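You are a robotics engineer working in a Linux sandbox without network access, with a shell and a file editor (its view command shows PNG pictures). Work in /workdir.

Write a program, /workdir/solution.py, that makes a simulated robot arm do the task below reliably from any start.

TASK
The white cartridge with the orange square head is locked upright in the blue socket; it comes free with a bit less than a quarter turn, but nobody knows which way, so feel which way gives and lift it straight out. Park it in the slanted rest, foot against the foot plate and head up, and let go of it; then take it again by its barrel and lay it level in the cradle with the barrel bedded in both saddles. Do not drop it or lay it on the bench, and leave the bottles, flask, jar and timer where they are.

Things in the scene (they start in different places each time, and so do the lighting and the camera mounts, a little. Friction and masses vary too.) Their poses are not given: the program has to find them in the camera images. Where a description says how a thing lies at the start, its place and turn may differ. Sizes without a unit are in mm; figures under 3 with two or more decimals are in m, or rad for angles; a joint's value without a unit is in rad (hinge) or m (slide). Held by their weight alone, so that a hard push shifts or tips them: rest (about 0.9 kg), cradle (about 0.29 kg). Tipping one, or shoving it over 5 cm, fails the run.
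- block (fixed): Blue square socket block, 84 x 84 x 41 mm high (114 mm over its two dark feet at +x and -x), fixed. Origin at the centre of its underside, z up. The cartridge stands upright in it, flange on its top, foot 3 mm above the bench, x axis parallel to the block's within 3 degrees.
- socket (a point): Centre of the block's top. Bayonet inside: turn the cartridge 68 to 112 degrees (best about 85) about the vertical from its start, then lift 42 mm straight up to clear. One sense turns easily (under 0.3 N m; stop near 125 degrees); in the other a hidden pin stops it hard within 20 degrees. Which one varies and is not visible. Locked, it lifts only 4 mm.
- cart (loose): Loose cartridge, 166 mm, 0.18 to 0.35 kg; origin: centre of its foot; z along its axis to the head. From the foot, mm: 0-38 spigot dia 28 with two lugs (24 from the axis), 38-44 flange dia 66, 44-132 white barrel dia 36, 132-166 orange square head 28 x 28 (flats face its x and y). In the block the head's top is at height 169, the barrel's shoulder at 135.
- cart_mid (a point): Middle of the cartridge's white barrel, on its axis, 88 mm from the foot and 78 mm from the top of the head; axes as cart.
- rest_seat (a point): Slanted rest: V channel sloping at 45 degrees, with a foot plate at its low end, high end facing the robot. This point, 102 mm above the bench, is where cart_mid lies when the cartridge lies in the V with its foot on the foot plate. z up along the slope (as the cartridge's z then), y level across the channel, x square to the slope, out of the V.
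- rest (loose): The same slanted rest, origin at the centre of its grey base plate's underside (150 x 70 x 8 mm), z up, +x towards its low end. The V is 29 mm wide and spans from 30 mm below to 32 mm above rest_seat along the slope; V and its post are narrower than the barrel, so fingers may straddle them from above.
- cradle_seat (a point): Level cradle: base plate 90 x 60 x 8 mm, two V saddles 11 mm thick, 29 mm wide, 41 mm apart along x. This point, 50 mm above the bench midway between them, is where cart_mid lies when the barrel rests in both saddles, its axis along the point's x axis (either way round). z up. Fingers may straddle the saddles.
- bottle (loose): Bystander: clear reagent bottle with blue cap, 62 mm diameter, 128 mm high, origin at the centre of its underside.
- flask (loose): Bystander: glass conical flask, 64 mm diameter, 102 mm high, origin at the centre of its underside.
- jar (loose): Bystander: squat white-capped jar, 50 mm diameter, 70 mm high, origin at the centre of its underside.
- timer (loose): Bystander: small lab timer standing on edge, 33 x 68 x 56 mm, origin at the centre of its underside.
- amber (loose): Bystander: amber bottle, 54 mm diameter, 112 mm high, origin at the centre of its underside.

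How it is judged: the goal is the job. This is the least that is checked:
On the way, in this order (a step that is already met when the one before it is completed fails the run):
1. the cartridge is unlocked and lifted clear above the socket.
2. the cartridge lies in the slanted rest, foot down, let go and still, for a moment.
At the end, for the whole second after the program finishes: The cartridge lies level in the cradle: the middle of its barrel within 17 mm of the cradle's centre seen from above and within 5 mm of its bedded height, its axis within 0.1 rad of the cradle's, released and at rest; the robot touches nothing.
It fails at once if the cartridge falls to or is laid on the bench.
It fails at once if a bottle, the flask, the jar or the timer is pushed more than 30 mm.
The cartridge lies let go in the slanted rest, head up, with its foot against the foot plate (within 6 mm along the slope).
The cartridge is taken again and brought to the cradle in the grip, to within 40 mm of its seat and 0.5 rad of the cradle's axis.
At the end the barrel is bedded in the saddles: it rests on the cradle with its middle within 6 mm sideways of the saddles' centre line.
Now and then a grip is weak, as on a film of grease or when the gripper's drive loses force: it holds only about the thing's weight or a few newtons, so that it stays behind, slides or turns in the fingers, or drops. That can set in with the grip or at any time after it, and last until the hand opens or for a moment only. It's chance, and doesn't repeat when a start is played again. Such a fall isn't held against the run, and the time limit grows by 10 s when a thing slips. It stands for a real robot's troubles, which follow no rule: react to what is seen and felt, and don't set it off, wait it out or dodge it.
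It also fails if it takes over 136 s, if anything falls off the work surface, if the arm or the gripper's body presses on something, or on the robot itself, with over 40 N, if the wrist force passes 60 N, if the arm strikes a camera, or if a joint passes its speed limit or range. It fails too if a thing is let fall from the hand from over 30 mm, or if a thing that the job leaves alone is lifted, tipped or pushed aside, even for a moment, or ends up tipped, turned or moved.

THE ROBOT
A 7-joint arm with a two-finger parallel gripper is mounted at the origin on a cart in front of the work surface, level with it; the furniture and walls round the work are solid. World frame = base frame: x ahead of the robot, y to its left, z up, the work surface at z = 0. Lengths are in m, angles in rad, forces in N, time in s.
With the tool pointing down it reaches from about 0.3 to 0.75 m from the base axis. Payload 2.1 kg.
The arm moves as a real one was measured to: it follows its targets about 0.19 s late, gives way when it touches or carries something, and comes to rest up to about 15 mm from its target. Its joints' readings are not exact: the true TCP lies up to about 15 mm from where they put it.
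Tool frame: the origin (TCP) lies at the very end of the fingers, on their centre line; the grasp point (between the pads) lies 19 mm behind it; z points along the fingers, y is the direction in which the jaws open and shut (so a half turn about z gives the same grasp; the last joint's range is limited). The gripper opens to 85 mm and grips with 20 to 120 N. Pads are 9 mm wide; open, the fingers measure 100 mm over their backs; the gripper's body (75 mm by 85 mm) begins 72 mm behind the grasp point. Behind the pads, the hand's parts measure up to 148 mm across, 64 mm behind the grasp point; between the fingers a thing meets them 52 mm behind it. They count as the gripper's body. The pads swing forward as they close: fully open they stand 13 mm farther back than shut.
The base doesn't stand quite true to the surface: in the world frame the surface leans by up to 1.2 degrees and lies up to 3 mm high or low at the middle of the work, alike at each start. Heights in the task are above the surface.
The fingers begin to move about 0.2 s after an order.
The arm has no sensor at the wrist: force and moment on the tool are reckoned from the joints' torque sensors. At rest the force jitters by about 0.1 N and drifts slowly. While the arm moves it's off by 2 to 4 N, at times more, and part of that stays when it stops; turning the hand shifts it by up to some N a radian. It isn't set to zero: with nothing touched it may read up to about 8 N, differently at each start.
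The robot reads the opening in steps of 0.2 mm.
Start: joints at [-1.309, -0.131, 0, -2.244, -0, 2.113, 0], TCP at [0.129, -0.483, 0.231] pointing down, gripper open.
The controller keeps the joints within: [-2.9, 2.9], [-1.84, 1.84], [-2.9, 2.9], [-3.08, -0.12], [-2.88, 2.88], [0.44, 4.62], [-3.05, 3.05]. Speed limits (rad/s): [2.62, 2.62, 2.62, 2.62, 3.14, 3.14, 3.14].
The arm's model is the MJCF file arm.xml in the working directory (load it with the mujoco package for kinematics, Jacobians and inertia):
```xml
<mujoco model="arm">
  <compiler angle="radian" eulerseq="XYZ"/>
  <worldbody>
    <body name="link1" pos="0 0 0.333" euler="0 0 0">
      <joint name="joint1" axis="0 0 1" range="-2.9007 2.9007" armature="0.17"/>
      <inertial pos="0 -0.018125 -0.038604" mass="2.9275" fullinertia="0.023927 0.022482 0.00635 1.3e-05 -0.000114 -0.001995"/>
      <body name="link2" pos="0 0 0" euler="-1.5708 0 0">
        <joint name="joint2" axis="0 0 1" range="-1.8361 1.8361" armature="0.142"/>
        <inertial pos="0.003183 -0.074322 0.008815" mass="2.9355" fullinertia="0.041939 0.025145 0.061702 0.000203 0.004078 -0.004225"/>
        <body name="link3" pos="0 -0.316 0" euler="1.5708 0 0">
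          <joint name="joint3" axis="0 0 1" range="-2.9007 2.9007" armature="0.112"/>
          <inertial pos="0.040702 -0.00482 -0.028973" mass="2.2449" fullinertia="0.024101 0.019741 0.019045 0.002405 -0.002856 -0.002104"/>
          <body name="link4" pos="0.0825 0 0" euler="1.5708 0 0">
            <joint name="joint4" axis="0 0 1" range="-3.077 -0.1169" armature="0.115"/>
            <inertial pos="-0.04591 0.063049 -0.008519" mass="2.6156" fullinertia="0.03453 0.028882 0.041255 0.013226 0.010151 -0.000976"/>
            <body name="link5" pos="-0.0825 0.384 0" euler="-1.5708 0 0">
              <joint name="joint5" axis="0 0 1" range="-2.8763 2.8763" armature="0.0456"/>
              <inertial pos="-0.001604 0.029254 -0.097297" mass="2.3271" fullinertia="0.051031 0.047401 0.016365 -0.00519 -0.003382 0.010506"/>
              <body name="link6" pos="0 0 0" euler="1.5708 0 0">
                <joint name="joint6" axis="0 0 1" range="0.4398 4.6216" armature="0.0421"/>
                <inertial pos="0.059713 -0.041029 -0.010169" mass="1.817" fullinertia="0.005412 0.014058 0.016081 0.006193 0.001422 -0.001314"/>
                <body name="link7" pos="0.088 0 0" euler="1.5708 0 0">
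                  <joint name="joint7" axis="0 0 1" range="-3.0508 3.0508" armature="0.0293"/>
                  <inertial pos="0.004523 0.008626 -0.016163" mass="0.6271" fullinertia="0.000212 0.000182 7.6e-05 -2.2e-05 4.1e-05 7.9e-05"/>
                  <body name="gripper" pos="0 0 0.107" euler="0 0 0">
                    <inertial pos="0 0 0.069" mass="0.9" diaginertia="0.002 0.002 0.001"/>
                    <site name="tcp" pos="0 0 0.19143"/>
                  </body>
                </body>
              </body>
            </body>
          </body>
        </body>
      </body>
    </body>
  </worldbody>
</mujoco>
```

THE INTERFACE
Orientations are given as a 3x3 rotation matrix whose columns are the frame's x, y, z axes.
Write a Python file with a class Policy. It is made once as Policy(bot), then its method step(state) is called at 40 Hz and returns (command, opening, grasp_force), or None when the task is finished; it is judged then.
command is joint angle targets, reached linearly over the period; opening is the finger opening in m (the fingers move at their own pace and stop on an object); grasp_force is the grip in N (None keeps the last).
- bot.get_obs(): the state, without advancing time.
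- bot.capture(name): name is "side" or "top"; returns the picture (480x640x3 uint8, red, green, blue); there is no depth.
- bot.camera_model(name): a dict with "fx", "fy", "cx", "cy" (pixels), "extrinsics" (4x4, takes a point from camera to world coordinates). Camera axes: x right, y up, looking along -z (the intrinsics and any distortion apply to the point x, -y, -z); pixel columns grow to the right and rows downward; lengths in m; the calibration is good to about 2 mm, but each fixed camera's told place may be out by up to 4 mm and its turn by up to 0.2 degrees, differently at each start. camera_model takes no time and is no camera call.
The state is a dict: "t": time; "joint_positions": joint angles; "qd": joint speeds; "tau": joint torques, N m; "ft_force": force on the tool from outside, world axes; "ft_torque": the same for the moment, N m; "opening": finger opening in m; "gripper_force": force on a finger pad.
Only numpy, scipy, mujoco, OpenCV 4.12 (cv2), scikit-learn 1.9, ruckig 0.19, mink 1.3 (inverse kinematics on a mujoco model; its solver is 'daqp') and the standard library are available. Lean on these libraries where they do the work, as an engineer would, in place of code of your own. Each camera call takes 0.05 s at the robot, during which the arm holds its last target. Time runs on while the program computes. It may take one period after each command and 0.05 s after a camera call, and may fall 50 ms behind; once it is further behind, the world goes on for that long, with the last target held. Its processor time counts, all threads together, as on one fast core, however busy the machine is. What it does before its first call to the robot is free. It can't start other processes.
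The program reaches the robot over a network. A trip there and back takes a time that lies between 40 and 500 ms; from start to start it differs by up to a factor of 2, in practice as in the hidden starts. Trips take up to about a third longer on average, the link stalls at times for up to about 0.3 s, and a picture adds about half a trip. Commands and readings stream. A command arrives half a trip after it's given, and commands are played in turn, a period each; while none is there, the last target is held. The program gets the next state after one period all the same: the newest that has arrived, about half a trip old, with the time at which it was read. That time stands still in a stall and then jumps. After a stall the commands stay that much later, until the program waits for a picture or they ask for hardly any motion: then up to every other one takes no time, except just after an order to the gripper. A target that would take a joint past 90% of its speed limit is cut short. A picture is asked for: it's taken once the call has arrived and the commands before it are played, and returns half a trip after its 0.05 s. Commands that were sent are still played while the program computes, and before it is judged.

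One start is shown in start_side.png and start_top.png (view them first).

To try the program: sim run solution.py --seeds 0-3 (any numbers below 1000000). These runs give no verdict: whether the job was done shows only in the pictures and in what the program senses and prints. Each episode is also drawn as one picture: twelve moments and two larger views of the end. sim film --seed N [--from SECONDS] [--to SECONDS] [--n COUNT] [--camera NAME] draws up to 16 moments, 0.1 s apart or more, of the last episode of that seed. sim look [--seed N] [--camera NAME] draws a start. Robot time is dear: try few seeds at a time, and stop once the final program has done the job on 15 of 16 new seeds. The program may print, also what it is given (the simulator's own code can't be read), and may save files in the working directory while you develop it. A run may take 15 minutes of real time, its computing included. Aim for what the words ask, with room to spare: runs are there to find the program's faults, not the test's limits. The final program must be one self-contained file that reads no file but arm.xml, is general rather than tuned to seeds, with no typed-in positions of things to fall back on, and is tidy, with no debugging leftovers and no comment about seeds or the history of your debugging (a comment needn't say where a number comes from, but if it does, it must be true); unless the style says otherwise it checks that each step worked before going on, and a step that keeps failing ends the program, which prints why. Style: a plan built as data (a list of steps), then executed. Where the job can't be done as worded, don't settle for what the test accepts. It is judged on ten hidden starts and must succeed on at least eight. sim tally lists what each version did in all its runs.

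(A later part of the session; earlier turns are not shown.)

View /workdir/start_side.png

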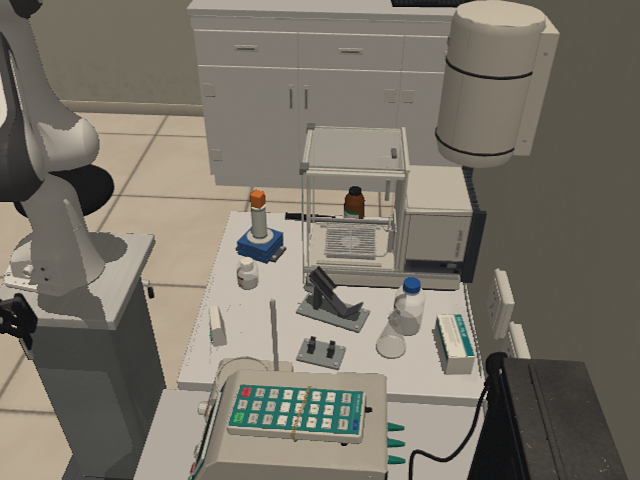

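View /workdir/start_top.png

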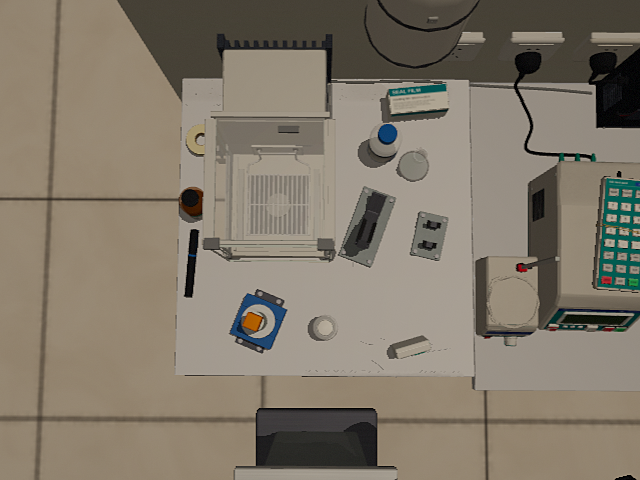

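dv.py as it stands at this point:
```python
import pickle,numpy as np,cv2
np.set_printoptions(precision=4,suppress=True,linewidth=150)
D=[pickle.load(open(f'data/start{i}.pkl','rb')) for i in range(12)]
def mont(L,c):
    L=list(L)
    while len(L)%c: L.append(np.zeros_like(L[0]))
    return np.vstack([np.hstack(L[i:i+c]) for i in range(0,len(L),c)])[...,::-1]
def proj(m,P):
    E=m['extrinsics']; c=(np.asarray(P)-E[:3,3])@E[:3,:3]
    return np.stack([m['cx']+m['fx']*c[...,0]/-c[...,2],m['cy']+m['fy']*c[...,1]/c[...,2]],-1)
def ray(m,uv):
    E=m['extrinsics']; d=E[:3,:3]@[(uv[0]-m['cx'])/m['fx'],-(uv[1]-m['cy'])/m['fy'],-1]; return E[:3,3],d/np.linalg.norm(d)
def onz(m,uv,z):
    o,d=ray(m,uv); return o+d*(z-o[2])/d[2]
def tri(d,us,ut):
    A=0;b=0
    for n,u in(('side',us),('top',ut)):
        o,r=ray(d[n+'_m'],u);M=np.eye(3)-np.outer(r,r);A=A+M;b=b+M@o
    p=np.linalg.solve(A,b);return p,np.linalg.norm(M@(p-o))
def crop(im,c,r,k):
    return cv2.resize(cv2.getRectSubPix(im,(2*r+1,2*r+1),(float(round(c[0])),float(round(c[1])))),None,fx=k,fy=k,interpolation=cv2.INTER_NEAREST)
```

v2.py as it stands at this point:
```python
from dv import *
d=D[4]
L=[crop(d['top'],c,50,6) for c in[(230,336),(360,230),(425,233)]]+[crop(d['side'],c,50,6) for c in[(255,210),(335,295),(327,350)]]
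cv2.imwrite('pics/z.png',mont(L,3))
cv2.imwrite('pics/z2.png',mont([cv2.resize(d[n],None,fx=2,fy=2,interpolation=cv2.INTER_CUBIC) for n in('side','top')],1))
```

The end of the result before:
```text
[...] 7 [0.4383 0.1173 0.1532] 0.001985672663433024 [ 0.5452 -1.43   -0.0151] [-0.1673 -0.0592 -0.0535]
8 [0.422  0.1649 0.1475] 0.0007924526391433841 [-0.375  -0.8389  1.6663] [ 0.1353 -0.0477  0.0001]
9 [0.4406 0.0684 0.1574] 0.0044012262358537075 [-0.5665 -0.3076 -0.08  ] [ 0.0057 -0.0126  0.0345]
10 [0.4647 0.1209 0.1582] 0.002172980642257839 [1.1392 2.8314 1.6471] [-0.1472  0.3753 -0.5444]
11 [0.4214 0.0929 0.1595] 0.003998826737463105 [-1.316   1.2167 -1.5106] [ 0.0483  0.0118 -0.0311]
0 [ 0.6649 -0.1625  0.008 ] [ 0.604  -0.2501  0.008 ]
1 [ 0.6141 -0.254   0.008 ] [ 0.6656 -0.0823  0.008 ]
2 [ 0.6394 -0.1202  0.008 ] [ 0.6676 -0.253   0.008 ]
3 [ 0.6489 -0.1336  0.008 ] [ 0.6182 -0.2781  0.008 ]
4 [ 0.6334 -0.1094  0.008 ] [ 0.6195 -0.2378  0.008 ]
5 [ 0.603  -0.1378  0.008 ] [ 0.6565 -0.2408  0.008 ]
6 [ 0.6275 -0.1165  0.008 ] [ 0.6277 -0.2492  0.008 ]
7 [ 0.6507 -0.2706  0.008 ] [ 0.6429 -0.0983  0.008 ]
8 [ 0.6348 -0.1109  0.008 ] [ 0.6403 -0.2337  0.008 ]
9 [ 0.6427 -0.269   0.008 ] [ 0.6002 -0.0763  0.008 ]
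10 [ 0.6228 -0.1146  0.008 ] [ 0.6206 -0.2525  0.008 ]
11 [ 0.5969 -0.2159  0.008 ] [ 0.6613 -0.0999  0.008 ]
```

```bash
cd /workdir; cat > exp1.py <<'E'
import numpy as np, pickle, mujoco, mink, cv2
from scipy.spatial.transform import Rotation as Rot
def tool(yaw,pitch=0,spin=0):
    return (Rot.from_euler('ZYZ',[yaw,-pitch,spin]).as_matrix())@np.diag([1,-1,-1.])
class Policy:
    def __init__(s,bot):
        s.bot=bot; s.m=mujoco.MjModel.from_xml_path('arm.xml'); s.c=mink.Configuration(s.m)
        s.task=mink.FrameTask('tcp','site',1.,.5); s.post=mink.PostureTask(s.m,[0,0,.02,0,0,0,0]); s.post.set_target(np.zeros(7))
        s.g=s.run(); s.log=[]; s.pics=[]; s.open=.085; s.bias=np.zeros(7); s.mark=[]
    def fk(s,q):
        s.c.update(q); T=s.c.get_transform_frame_to_world('tcp','site').as_matrix(); return T[:3,3],T[:3,:3]
    def ik(s,p,R):
        s.c.update(s.q); s.task.set_target(mink.SE3.from_rotation_and_translation(mink.SO3.from_matrix(R),p))
        for _ in range(2): s.c.integrate_inplace(mink.solve_ik(s.c,[s.task,s.post],1.,'daqp',damping=1e-4),1.)
        s.q=s.c.q.copy()
    def step(s,st):
        s.st=st
        try: next(s.g)
        except StopIteration:
            pickle.dump(dict(log=s.log,pics=s.pics,mark=s.mark,side_m=s.bot.camera_model('side'),top_m=s.bot.camera_model('top')),open('data/e1_%.5f.pkl'%s.bot.camera_model('top')['extrinsics'][0][3],'wb')); return None
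        s.log.append((st,s.q.copy(),s.bias.copy()))
        return s.q+s.bias,s.open,40
    def move(s,p,R,T):
        p0,R0=s.fk(s.q); w=Rot.from_matrix(R@R0.T).as_rotvec(); n=int(T*40)
        for i in range(1,n+1):
            u=i/n;u=u**3*(10-15*u+6*u*u); s.ik(p0+u*(np.array(p)-p0),Rot.from_rotvec(u*w).as_matrix()@R0); yield
    def wait(s,T,ki=0):
        for i in range(int(T*40)):
            s.bias+=ki*(s.q-s.st['joint_positions'])/40; yield
    def snap(s):
        s.pics.append(dict(side=s.bot.capture('side'),top=s.bot.capture('top'),st=s.bot.get_obs(),i=len(s.log))); yield
    def run(s):
        s.q=s.st['joint_positions'].copy()
        yield from s.snap()
        for k,(p,R,o) in enumerate([((.45,-.12,.2),tool(0),.085),((.45,-.12,.15),tool(0,0,1.57),.05),((.52,-.15,.17),tool(0,.785),.05),((.52,-.15,.17),tool(0,.785),0),((.55,-.17,.2),tool(0,.785,1.57),0),((.5,-.2,.15),tool(0,.5),0),((.48,-.05,.22),tool(0,.5),0),((.46,.1,.22),tool(0,.5),0),((.44,.1,.22),tool(0,0),0)]):
            s.open=o
            yield from s.move(p,R,3 if k==0 else 2); s.mark.append(len(s.log))
            yield from s.wait(1); yield from s.wait(2.5,1.2); yield from s.snap()
E
time sim run exp1.py --seeds 4-4; cat > v4.py <<'E'
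from dv import *
import mujoco,sys
m=mujoco.MjModel.from_xml_path('arm.xml');dd=mujoco.MjData(m)
def fk(q):
    dd.qpos[:]=q;mujoco.mj_kinematics(m,dd);return dd.site_xpos[0].copy(),dd.site_xmat[0].reshape(3,3).copy()
def plot(rows,fn,W=1800,H=200,x=None):
    out=[]
    for name,Y in rows:
        Y=np.asarray(Y,float).reshape(len(Y),-1);im=np.full((H,W,3),255,np.uint8);lo,hi=Y.min(),Y.max()+1e-9
        X=np.arange(len(Y))/40 if x is None else np.asarray(x); u=lambda t:(t-X[0])/(X[-1]-X[0])*(W-1); v=lambda y:H-5-(y-lo)/(hi-lo)*(H-10)
        stp=1 if X[-1]-X[0]<45 else 5
        for t in range(int(X[0])+1,int(X[-1])+1):
            if t%stp==0: cv2.line(im,(int(u(t)),0),(int(u(t)),H),(225,)*3);cv2.putText(im,str(t),(int(u(t)),H-3),0,.4,(0,0,0))
        cv2.line(im,(0,int(v(0))),(W,int(v(0))),(170,)*3)
        for j in range(Y.shape[1]): cv2.polylines(im,[np.int32(np.c_[u(X),v(Y[:,j])])],False,[(0,0,255),(0,160,0),(255,0,0),(0,170,200),(200,0,200),(200,170,0),(0,0,0)][j],1,cv2.LINE_AA)
        cv2.putText(im,f'{name} [{lo:.3f},{hi:.3f}]',(5,14),0,.5,(0,0,0));im[-1]=0;out.append(im)
    cv2.imwrite(fn,np.vstack(out))
if __name__=='__main__':
  e=pickle.load(open('data/e1_0.48469.pkl','rb'));L=e['log']
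  q=np.array([l[0]['joint_positions'] for l in L]);qt=np.array([l[1] for l in L]);b=np.array([l[2] for l in L])
  plot([('perr',np.clip([fk(a)[0]-fk(c)[0] for a,c in zip(q,qt)],-.015,.015)),('qerr',np.clip(q-qt,-.03,.03)),('cmd-q',np.clip(qt+b-q,-.05,.05)),('F',[l[0]['ft_force'] for l in L]),('M',[l[0]['ft_torque'] for l in L]),('open',[l[0]['opening'] for l in L])],'pics/p.png')
  C=[]
  for p in e['pics'][1:]:
    for n in('side','top'):
        u=proj(e[n+'_m'],fk(p['st']['joint_positions'])[0]);c=crop(p[n],u,50,3);cv2.circle(c,(151,151),3,(255,0,0));C.append(c)
  cv2.imwrite('pics/z.png',mont(C,6))
E
python v4.py
```

View /workdir/pics/z.png

View /workdir/pics/p.png

```text
seed 4: ran (64.58 s, 0.09 s of it while the program computed)
  peaks (forces smoothed over 0.04 s; joint_speed as a share of its limit): {'wrist_N': 3.32, 'joint_speed': 0.83}
seed 4 drawn, picture: /workdir/pics/film_13_4.png
1 run

real	2m33.993s
user	0m0.059s
sys	0m0.007s
```

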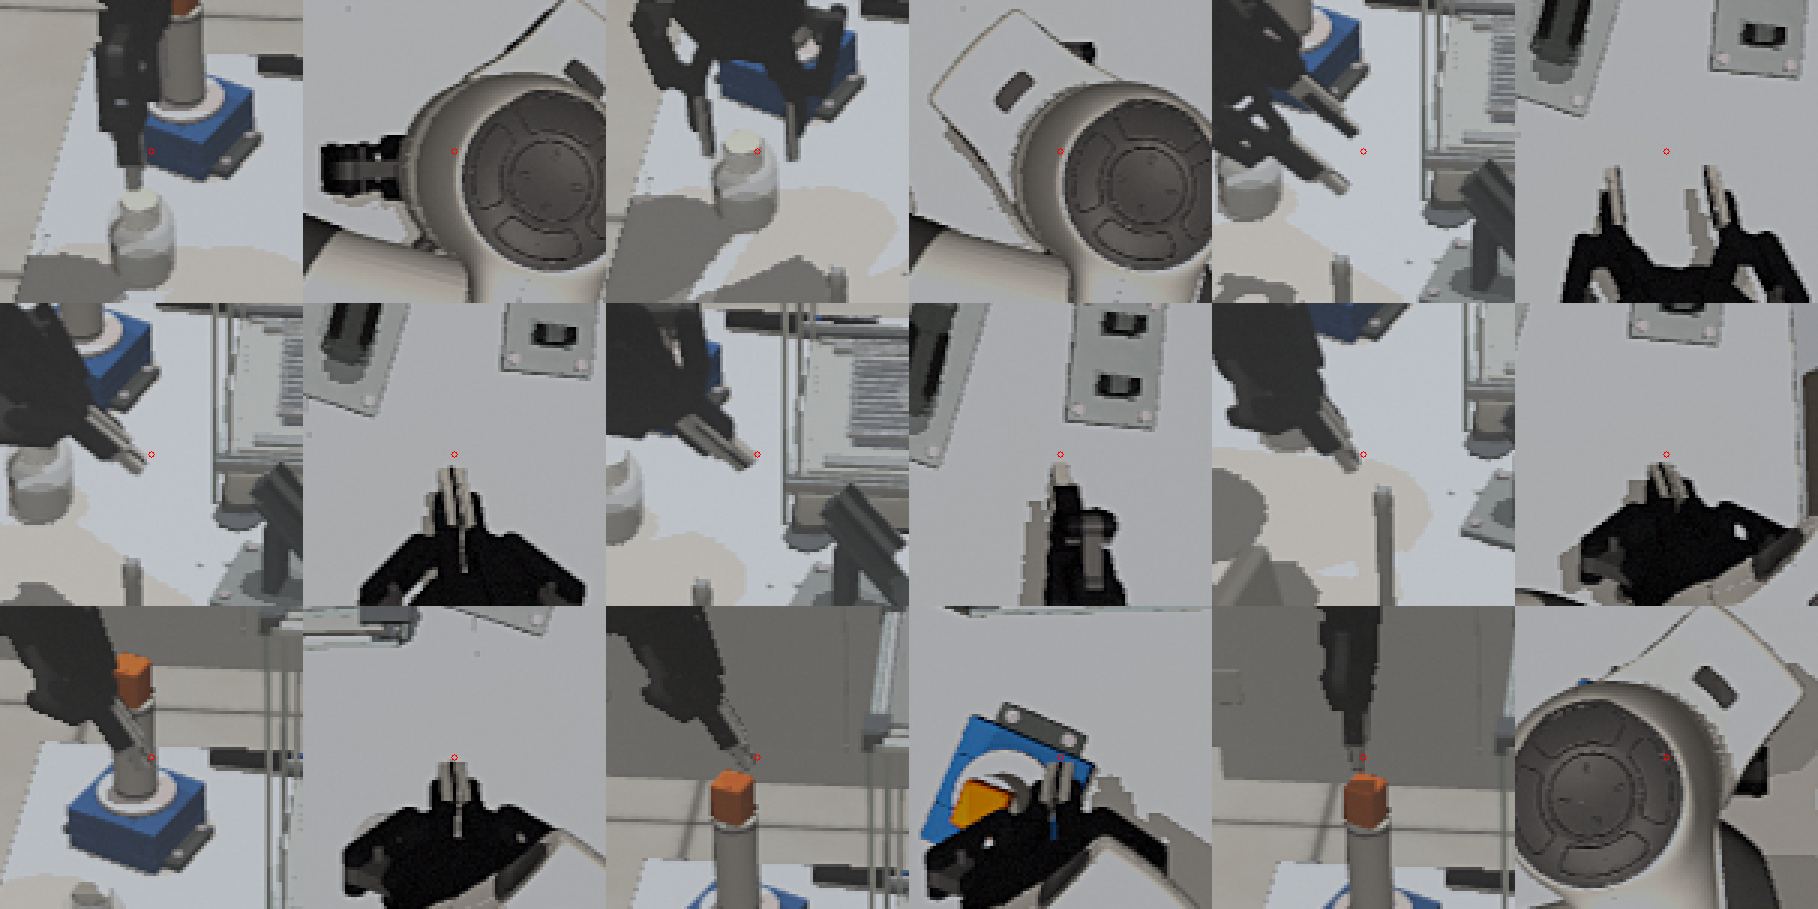

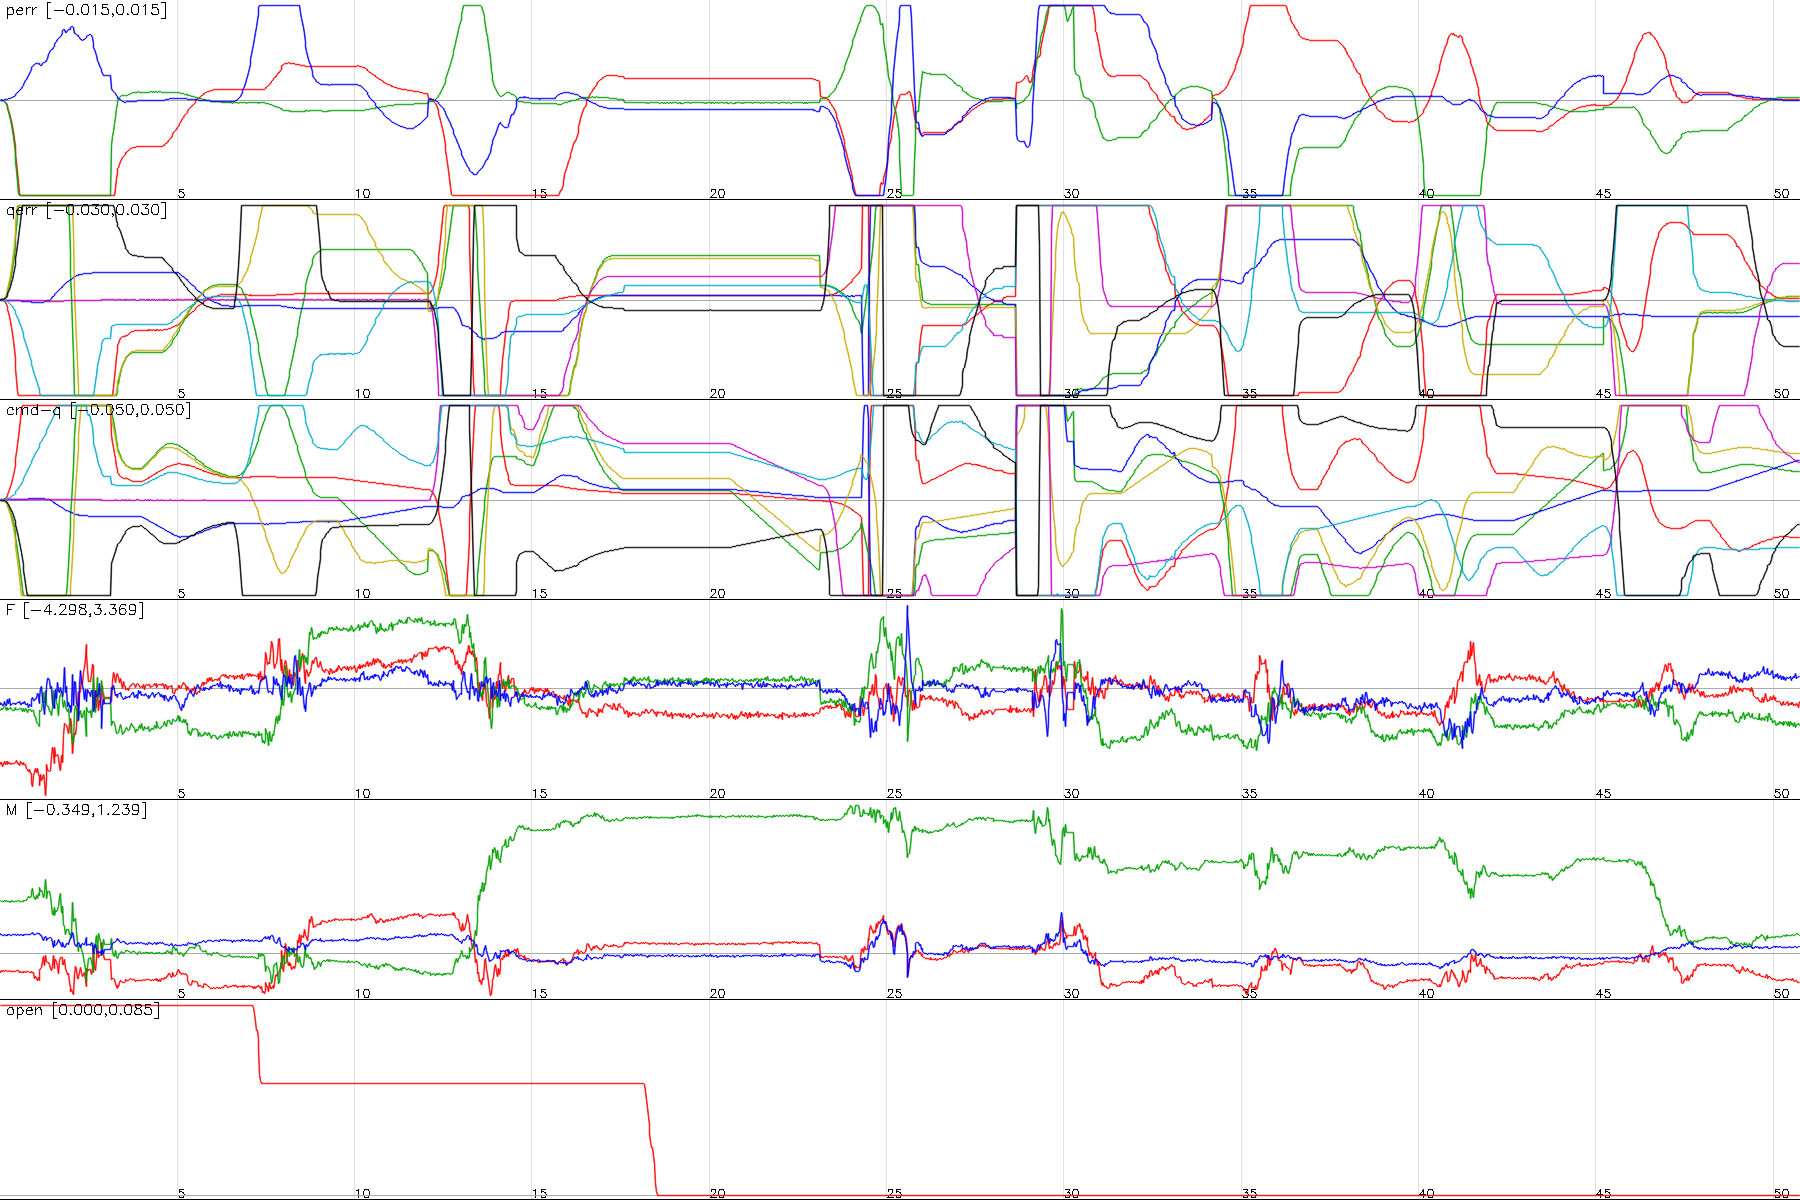

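```bash
cd /workdir; cat > v5.py <<'E'
from v4 import *
e=pickle.load(open('data/e1_0.48469.pkl','rb'));L=e['log']
t=np.array([l[0]['t'] for l in L]);q=np.array([l[0]['joint_positions'] for l in L]);qd=np.array([l[0]['qd'] for l in L]);c=np.array([l[1]+l[2] for l in L])
print(t[:14],t[258:280]); print([ (p['i'],p['st']['t']) for p in e['pics']])
for k in e['mark']: print(q[k+38],(c-q)[k+38])
print(q[780:800].std(0))
for lag in (8,10,12,14):
  print(lag)
  E=c[:-lag]-q[lag:];V=qd[lag:]
  for j in range(7):
    k=np.abs(V[:,j])>.008;A=np.c_[V[k,j],np.sign(V[k,j]),np.ones(k.sum())]
    from scipy.optimize import least_squares as ls
    r=ls(lambda x:A@x-E[k,j],[.2,0,0],loss='cauchy',f_scale=.003);print(j,r.x,np.median(abs(r.fun)))
E=c[:-12]-q[12:];V=qd[12:]
plot([(f'j{j}',np.clip(np.c_[E[:,j]-.17*V[:,j],V[:,j]],-.06,.06)) for j in range(7)],'pics/p.png')
E
python v5.py
```

View /workdir/pics/p.png

View /workdir/pics/film_13_4.png

```text
[0.     1.0583 1.0917 1.1167 1.1417 1.15   1.175  1.2    1.225  1.25   1.275  1.3    1.3417 1.3667] [7.4833 7.5083 7.525  7.5417 8.725  8.75   8.7667 8.7917 8.8167 8.8333 8.8583 8.8833 8.9167 8.9417 8.9667 9.     9.025  9.05   9.0583 9.0833 9.1083
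 9.1333]
[(0, 1.0333), (261, 8.7), (482, 15.4167), (703, 22.1583), (924, 28.8583), (1145, 35.7667), (1366, 42.6167), (1587, 49.375), (1808, 56.0833), (2029, 62.875)]
[-0.2701 -0.2128  0.0087 -2.4158  0.      2.1959 -0.247 ] [ 0.0095  0.0165 -0.0087  0.0159 -0.      0.0078 -0.0136]
[-0.2585 -0.1024 -0.0027 -2.4322 -0.      2.3238 -1.8308] [ 0.0116  0.0013 -0.0116 -0.0108 -0.      0.0268 -0.0143]
[-0.2212 -0.1724 -0.01   -2.6191  1.9695  2.9653 -2.1557] [ 0.0077  0.0181  0.0038  0.0226  0.0369  0.0283 -0.0272]
[-0.2196 -0.1114  0.0014 -2.5543  2.0137  2.9746 -2.1729] [ 0.0036  0.0051  0.0057  0.0114  0.0299  0.0249 -0.0249]
[ 0.9732 -0.4138 -1.1737 -2.643   0.9969  3.3164 -2.9405] [ 0.0088 -0.0224 -0.0087 -0.0121 -0.0395  0.0303  0.0292]
[-0.32   -0.1172 -0.0271 -2.6157  0.823   2.9551 -1.1354] [-0.0213  0.0047  0.0151  0.0035 -0.0347 -0.0124  0.0381]
[-0.1342 -0.4173  0.0191 -2.7766  0.1748  2.8408 -0.2627] [ 0.0057 -0.0286 -0.0033 -0.0157 -0.0329 -0.0151  0.0398]
[ 0.2267 -0.5144 -0.0053 -2.8548 -0.3296  2.821   0.5091] [ 0.0139 -0.018  -0.0107  0.0039 -0.033  -0.025   0.038 ]
[ 0.244  -0.2696 -0.0053 -2.4188 -0.0606  2.1526  0.2899] [-0.0109  0.0144  0.0051  0.0245  0.0302 -0.0248 -0.0282]
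[0. 0. 0. 0. 0. 0. 0.]
8
0 [ 0.2768  0.0162 -0.0021] 0.01517695554334408
1 [ 0.3598  0.0211 -0.0064] 0.012509118693587212
2 [ 0.0997  0.0122 -0.0031] 0.007671777816229807
3 [ 0.3128  0.0192 -0.0007] 0.009804025116009266
4 [0.2451 0.0363 0.0008] 0.022146038947224105
5 [0.2221 0.0263 0.004 ] 0.009311373912861864
6 [0.3345 0.0292 0.0035] 0.018037325072773953
10
0 [ 0.2519  0.0161 -0.002 ] 0.012286298443274793
1 [ 0.3355  0.0213 -0.0065] 0.011862984095979127
2 [ 0.1442  0.011  -0.0037] 0.008481421454881632
3 [ 0.3169  0.0179 -0.0001] 0.00864665054552171
4 [ 0.2891  0.0349 -0.0003] 0.02164965394197766
5 [0.2103 0.0257 0.0042] 0.007701864845548072
6 [0.3093 0.0289 0.0025] 0.01475699455385894
12
0 [ 0.2724  0.0172 -0.004 ] 0.012041831562449652
1 [ 0.3255  0.0212 -0.0065] 0.01075273401659747
2 [ 0.1444  0.0106 -0.0037] 0.008712271686300304
3 [0.352  0.0163 0.0004] 0.008762926718504052
4 [ 0.22    0.0365 -0.0007] 0.01496186940519681
5 [0.2124 0.0245 0.004 ] 0.006738376317669392
6 [0.3037 0.0272 0.0021] 0.011700330307742323
14
0 [ 0.2301  0.0175 -0.0042] 0.009344758947724935
1 [ 0.2967  0.0215 -0.0065] 0.009165009104739386
2 [ 0.1446  0.0103 -0.0037] 0.008631359349638415
3 [0.3332 0.0159 0.0006] 0.0073770776703014854
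4 [ 0.2168  0.0348 -0.0015] 0.012589951710365865
5 [0.2131 0.0233 0.0033] 0.00628327587001893
6 [0.2519 0.0282 0.0018] 0.011447745261630074
```

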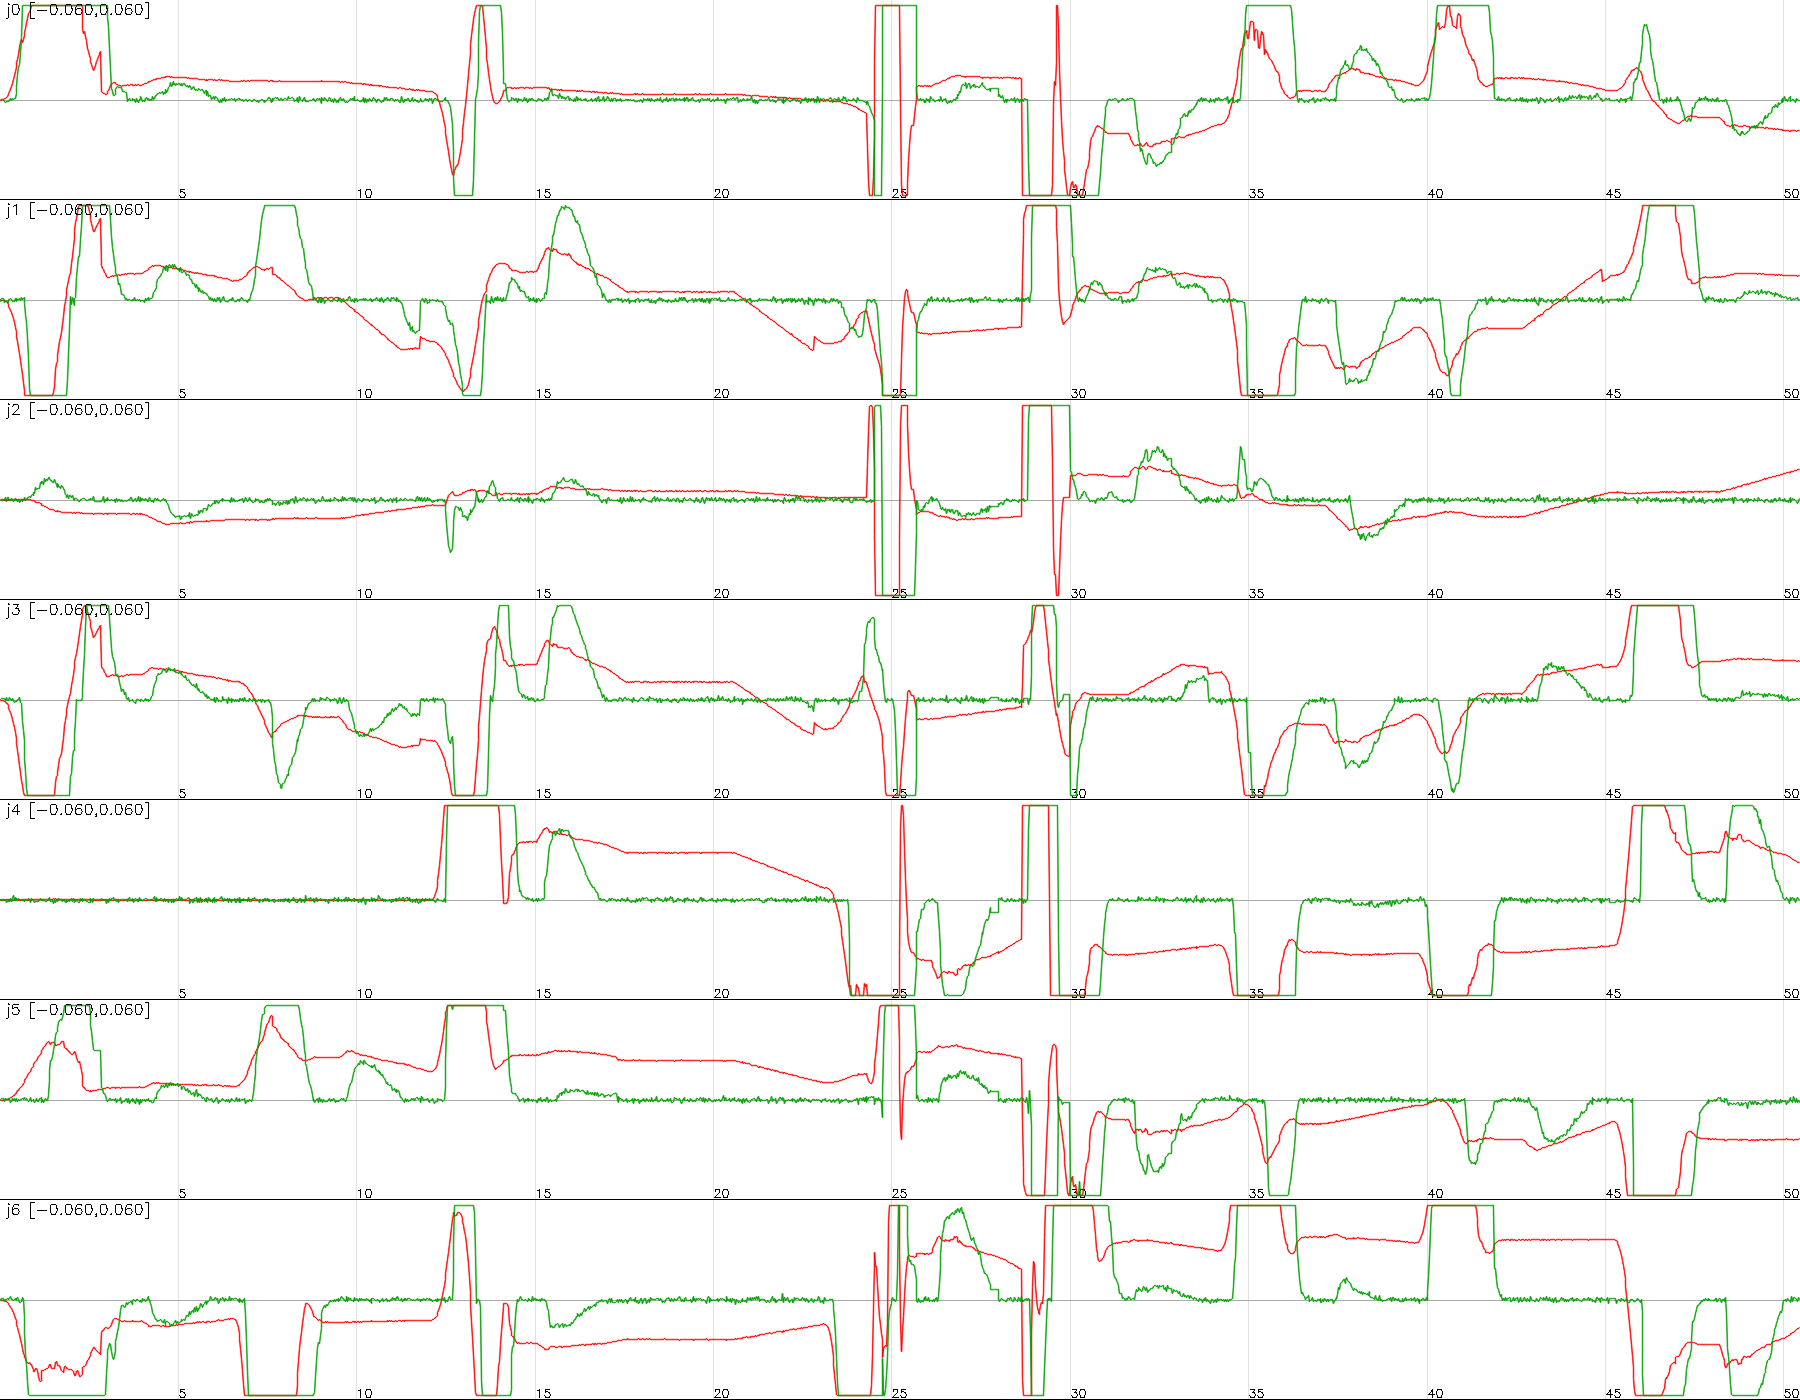

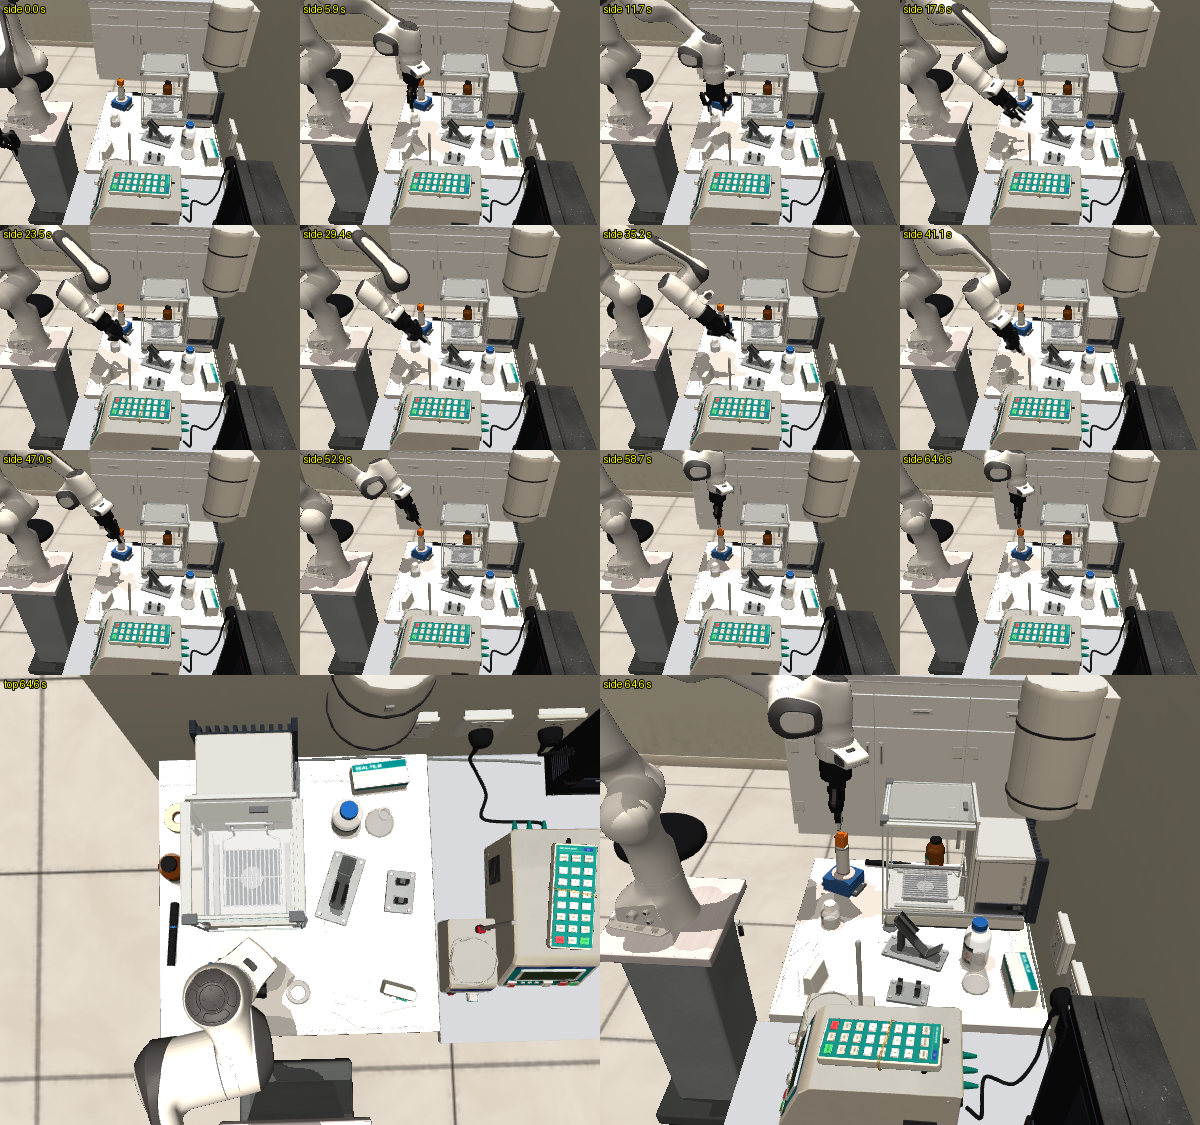

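```bash
cd /workdir; cat > v6.py <<'E'
from v4 import *
from scipy.optimize import least_squares as ls
from scipy.ndimage import gaussian_filter1d as gf
e=pickle.load(open('data/e1_0.48469.pkl','rb'));L=e['log']
t=np.array([l[0]['t'] for l in L]);q=np.array([l[0]['joint_positions'] for l in L]);qd=gf(np.array([l[0]['qd'] for l in L]),1.5,axis=0);c=np.array([l[1]+l[2] for l in L])
def jac(q,back):
    p,R=fk(q);mujoco.mj_comPos(m,dd);J=np.zeros((6,7));mujoco.mj_jac(m,dd,J[:3],J[3:],p-back*R[:,2],8);return J
ok=np.ones(len(q),bool)
for p in e['pics']: ok[max(0,p['i']-2):p['i']+20]=0
ok&=np.abs(qd).max(1)<.25
for back in(.191,0):
 J=np.array([jac(x,back) for x in q])
 for lag in(13,15,17):
  E=np.roll(c,lag,0)-q
  def tq(x):
    Kq=np.array([40,30,50,25,35,25,10])*np.exp(np.r_[0,x[:6]]);Kx=np.repeat(x[6:8],3)
    K=np.diag(Kq)+np.einsum('nij,i,nik->njk',J,Kx,J)
    return np.einsum('njk,nk->nj',K,E-x[8]*qd),Kq
  k=ok[:,None]&(abs(qd)>.004)
  def f(x):
    T,Kq=tq(x);return np.r_[((T-x[16:23])/x[9:16]-np.sign(qd))[k],x[:6]*1]
  r=ls(f,np.r_[np.zeros(6),400,15,.15,np.ones(7),np.zeros(7)],loss='cauchy',f_scale=.1,x_scale='jac');print(back,lag,r.cost,np.median(abs(r.fun)),tq(r.x)[1],r.x[6:9],r.x[9:16],r.x[16:])
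  if back and lag==15: plot([(f'j{j}',np.clip(np.c_[tq(r.x)[0][:,j]/r.x[9+j],qd[:,j]*30],-2,2)) for j in range(7)],'pics/p.png')
E
python v6.py
```

View /workdir/pics/p.png

```text
0.191 13 19.68080300614953 0.09726042868573115 [40.      1.9562  4.6375  0.8493 34.8877  0.7114  0.4123] [3.8548 0.3324 0.1535] [0.8186 0.0616 0.0723 0.0222 1.3501 0.0218 0.015 ] [-0.2356 -0.0253  0.0122  0.003  -0.0248  0.0038  0.0027]
0.191 15 39.17552468483928 0.3933813845761732 [40. 30. 50. 25. 35. 25. 10.] [400.    15.     0.15] [1.     1.     0.8386 1.     1.     1.     1.    ] [-0.     -0.     -0.0307  0.      0.     -0.     -0.    ]
0.191 17 14.266110852781944 0.054837211588820045 [40.      1.4299  2.4657  0.8067  1.1106  0.5633  0.3482] [6.9359 0.3877 0.1797] [0.7152 0.0429 0.032  0.0235 0.0397 0.016  0.0132] [-0.1843 -0.0183  0.0039  0.005  -0.0007  0.0049  0.0024]
0 13 20.12374413496261 0.10484991625961615 [40.      1.6436  1.1458  0.732  34.9033  0.5703  0.1506] [1.8635 0.1173 0.1446] [0.8266 0.0485 0.0178 0.0188 1.3604 0.0165 0.0055] [-0.2417 -0.0201  0.0036  0.0013 -0.0233  0.003   0.001 ]
0 15 17.850945264407205 0.09220282981906847 [40.      0.594   0.4565  0.36    0.2862  0.1536 10.0252] [0.8752 0.0621 0.1721] [0.7584 0.016  0.0063 0.0089 0.011  0.0045 0.3204] [-0.2023 -0.0064  0.0011  0.0005 -0.0002  0.0013  0.0383]
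0 17 17.04042322862777 0.06902150046413946 [40.      1.606   5.2366  1.0268  0.8047  0.3406  1.3373] [2.3872 0.2004 0.1671] [  0.7239   0.041  -18.2256   0.0249   0.0296   0.0105   0.0432] [ -0.1882  -0.0155 -18.2251   0.0016  -0.0005   0.0036   0.0062]
```

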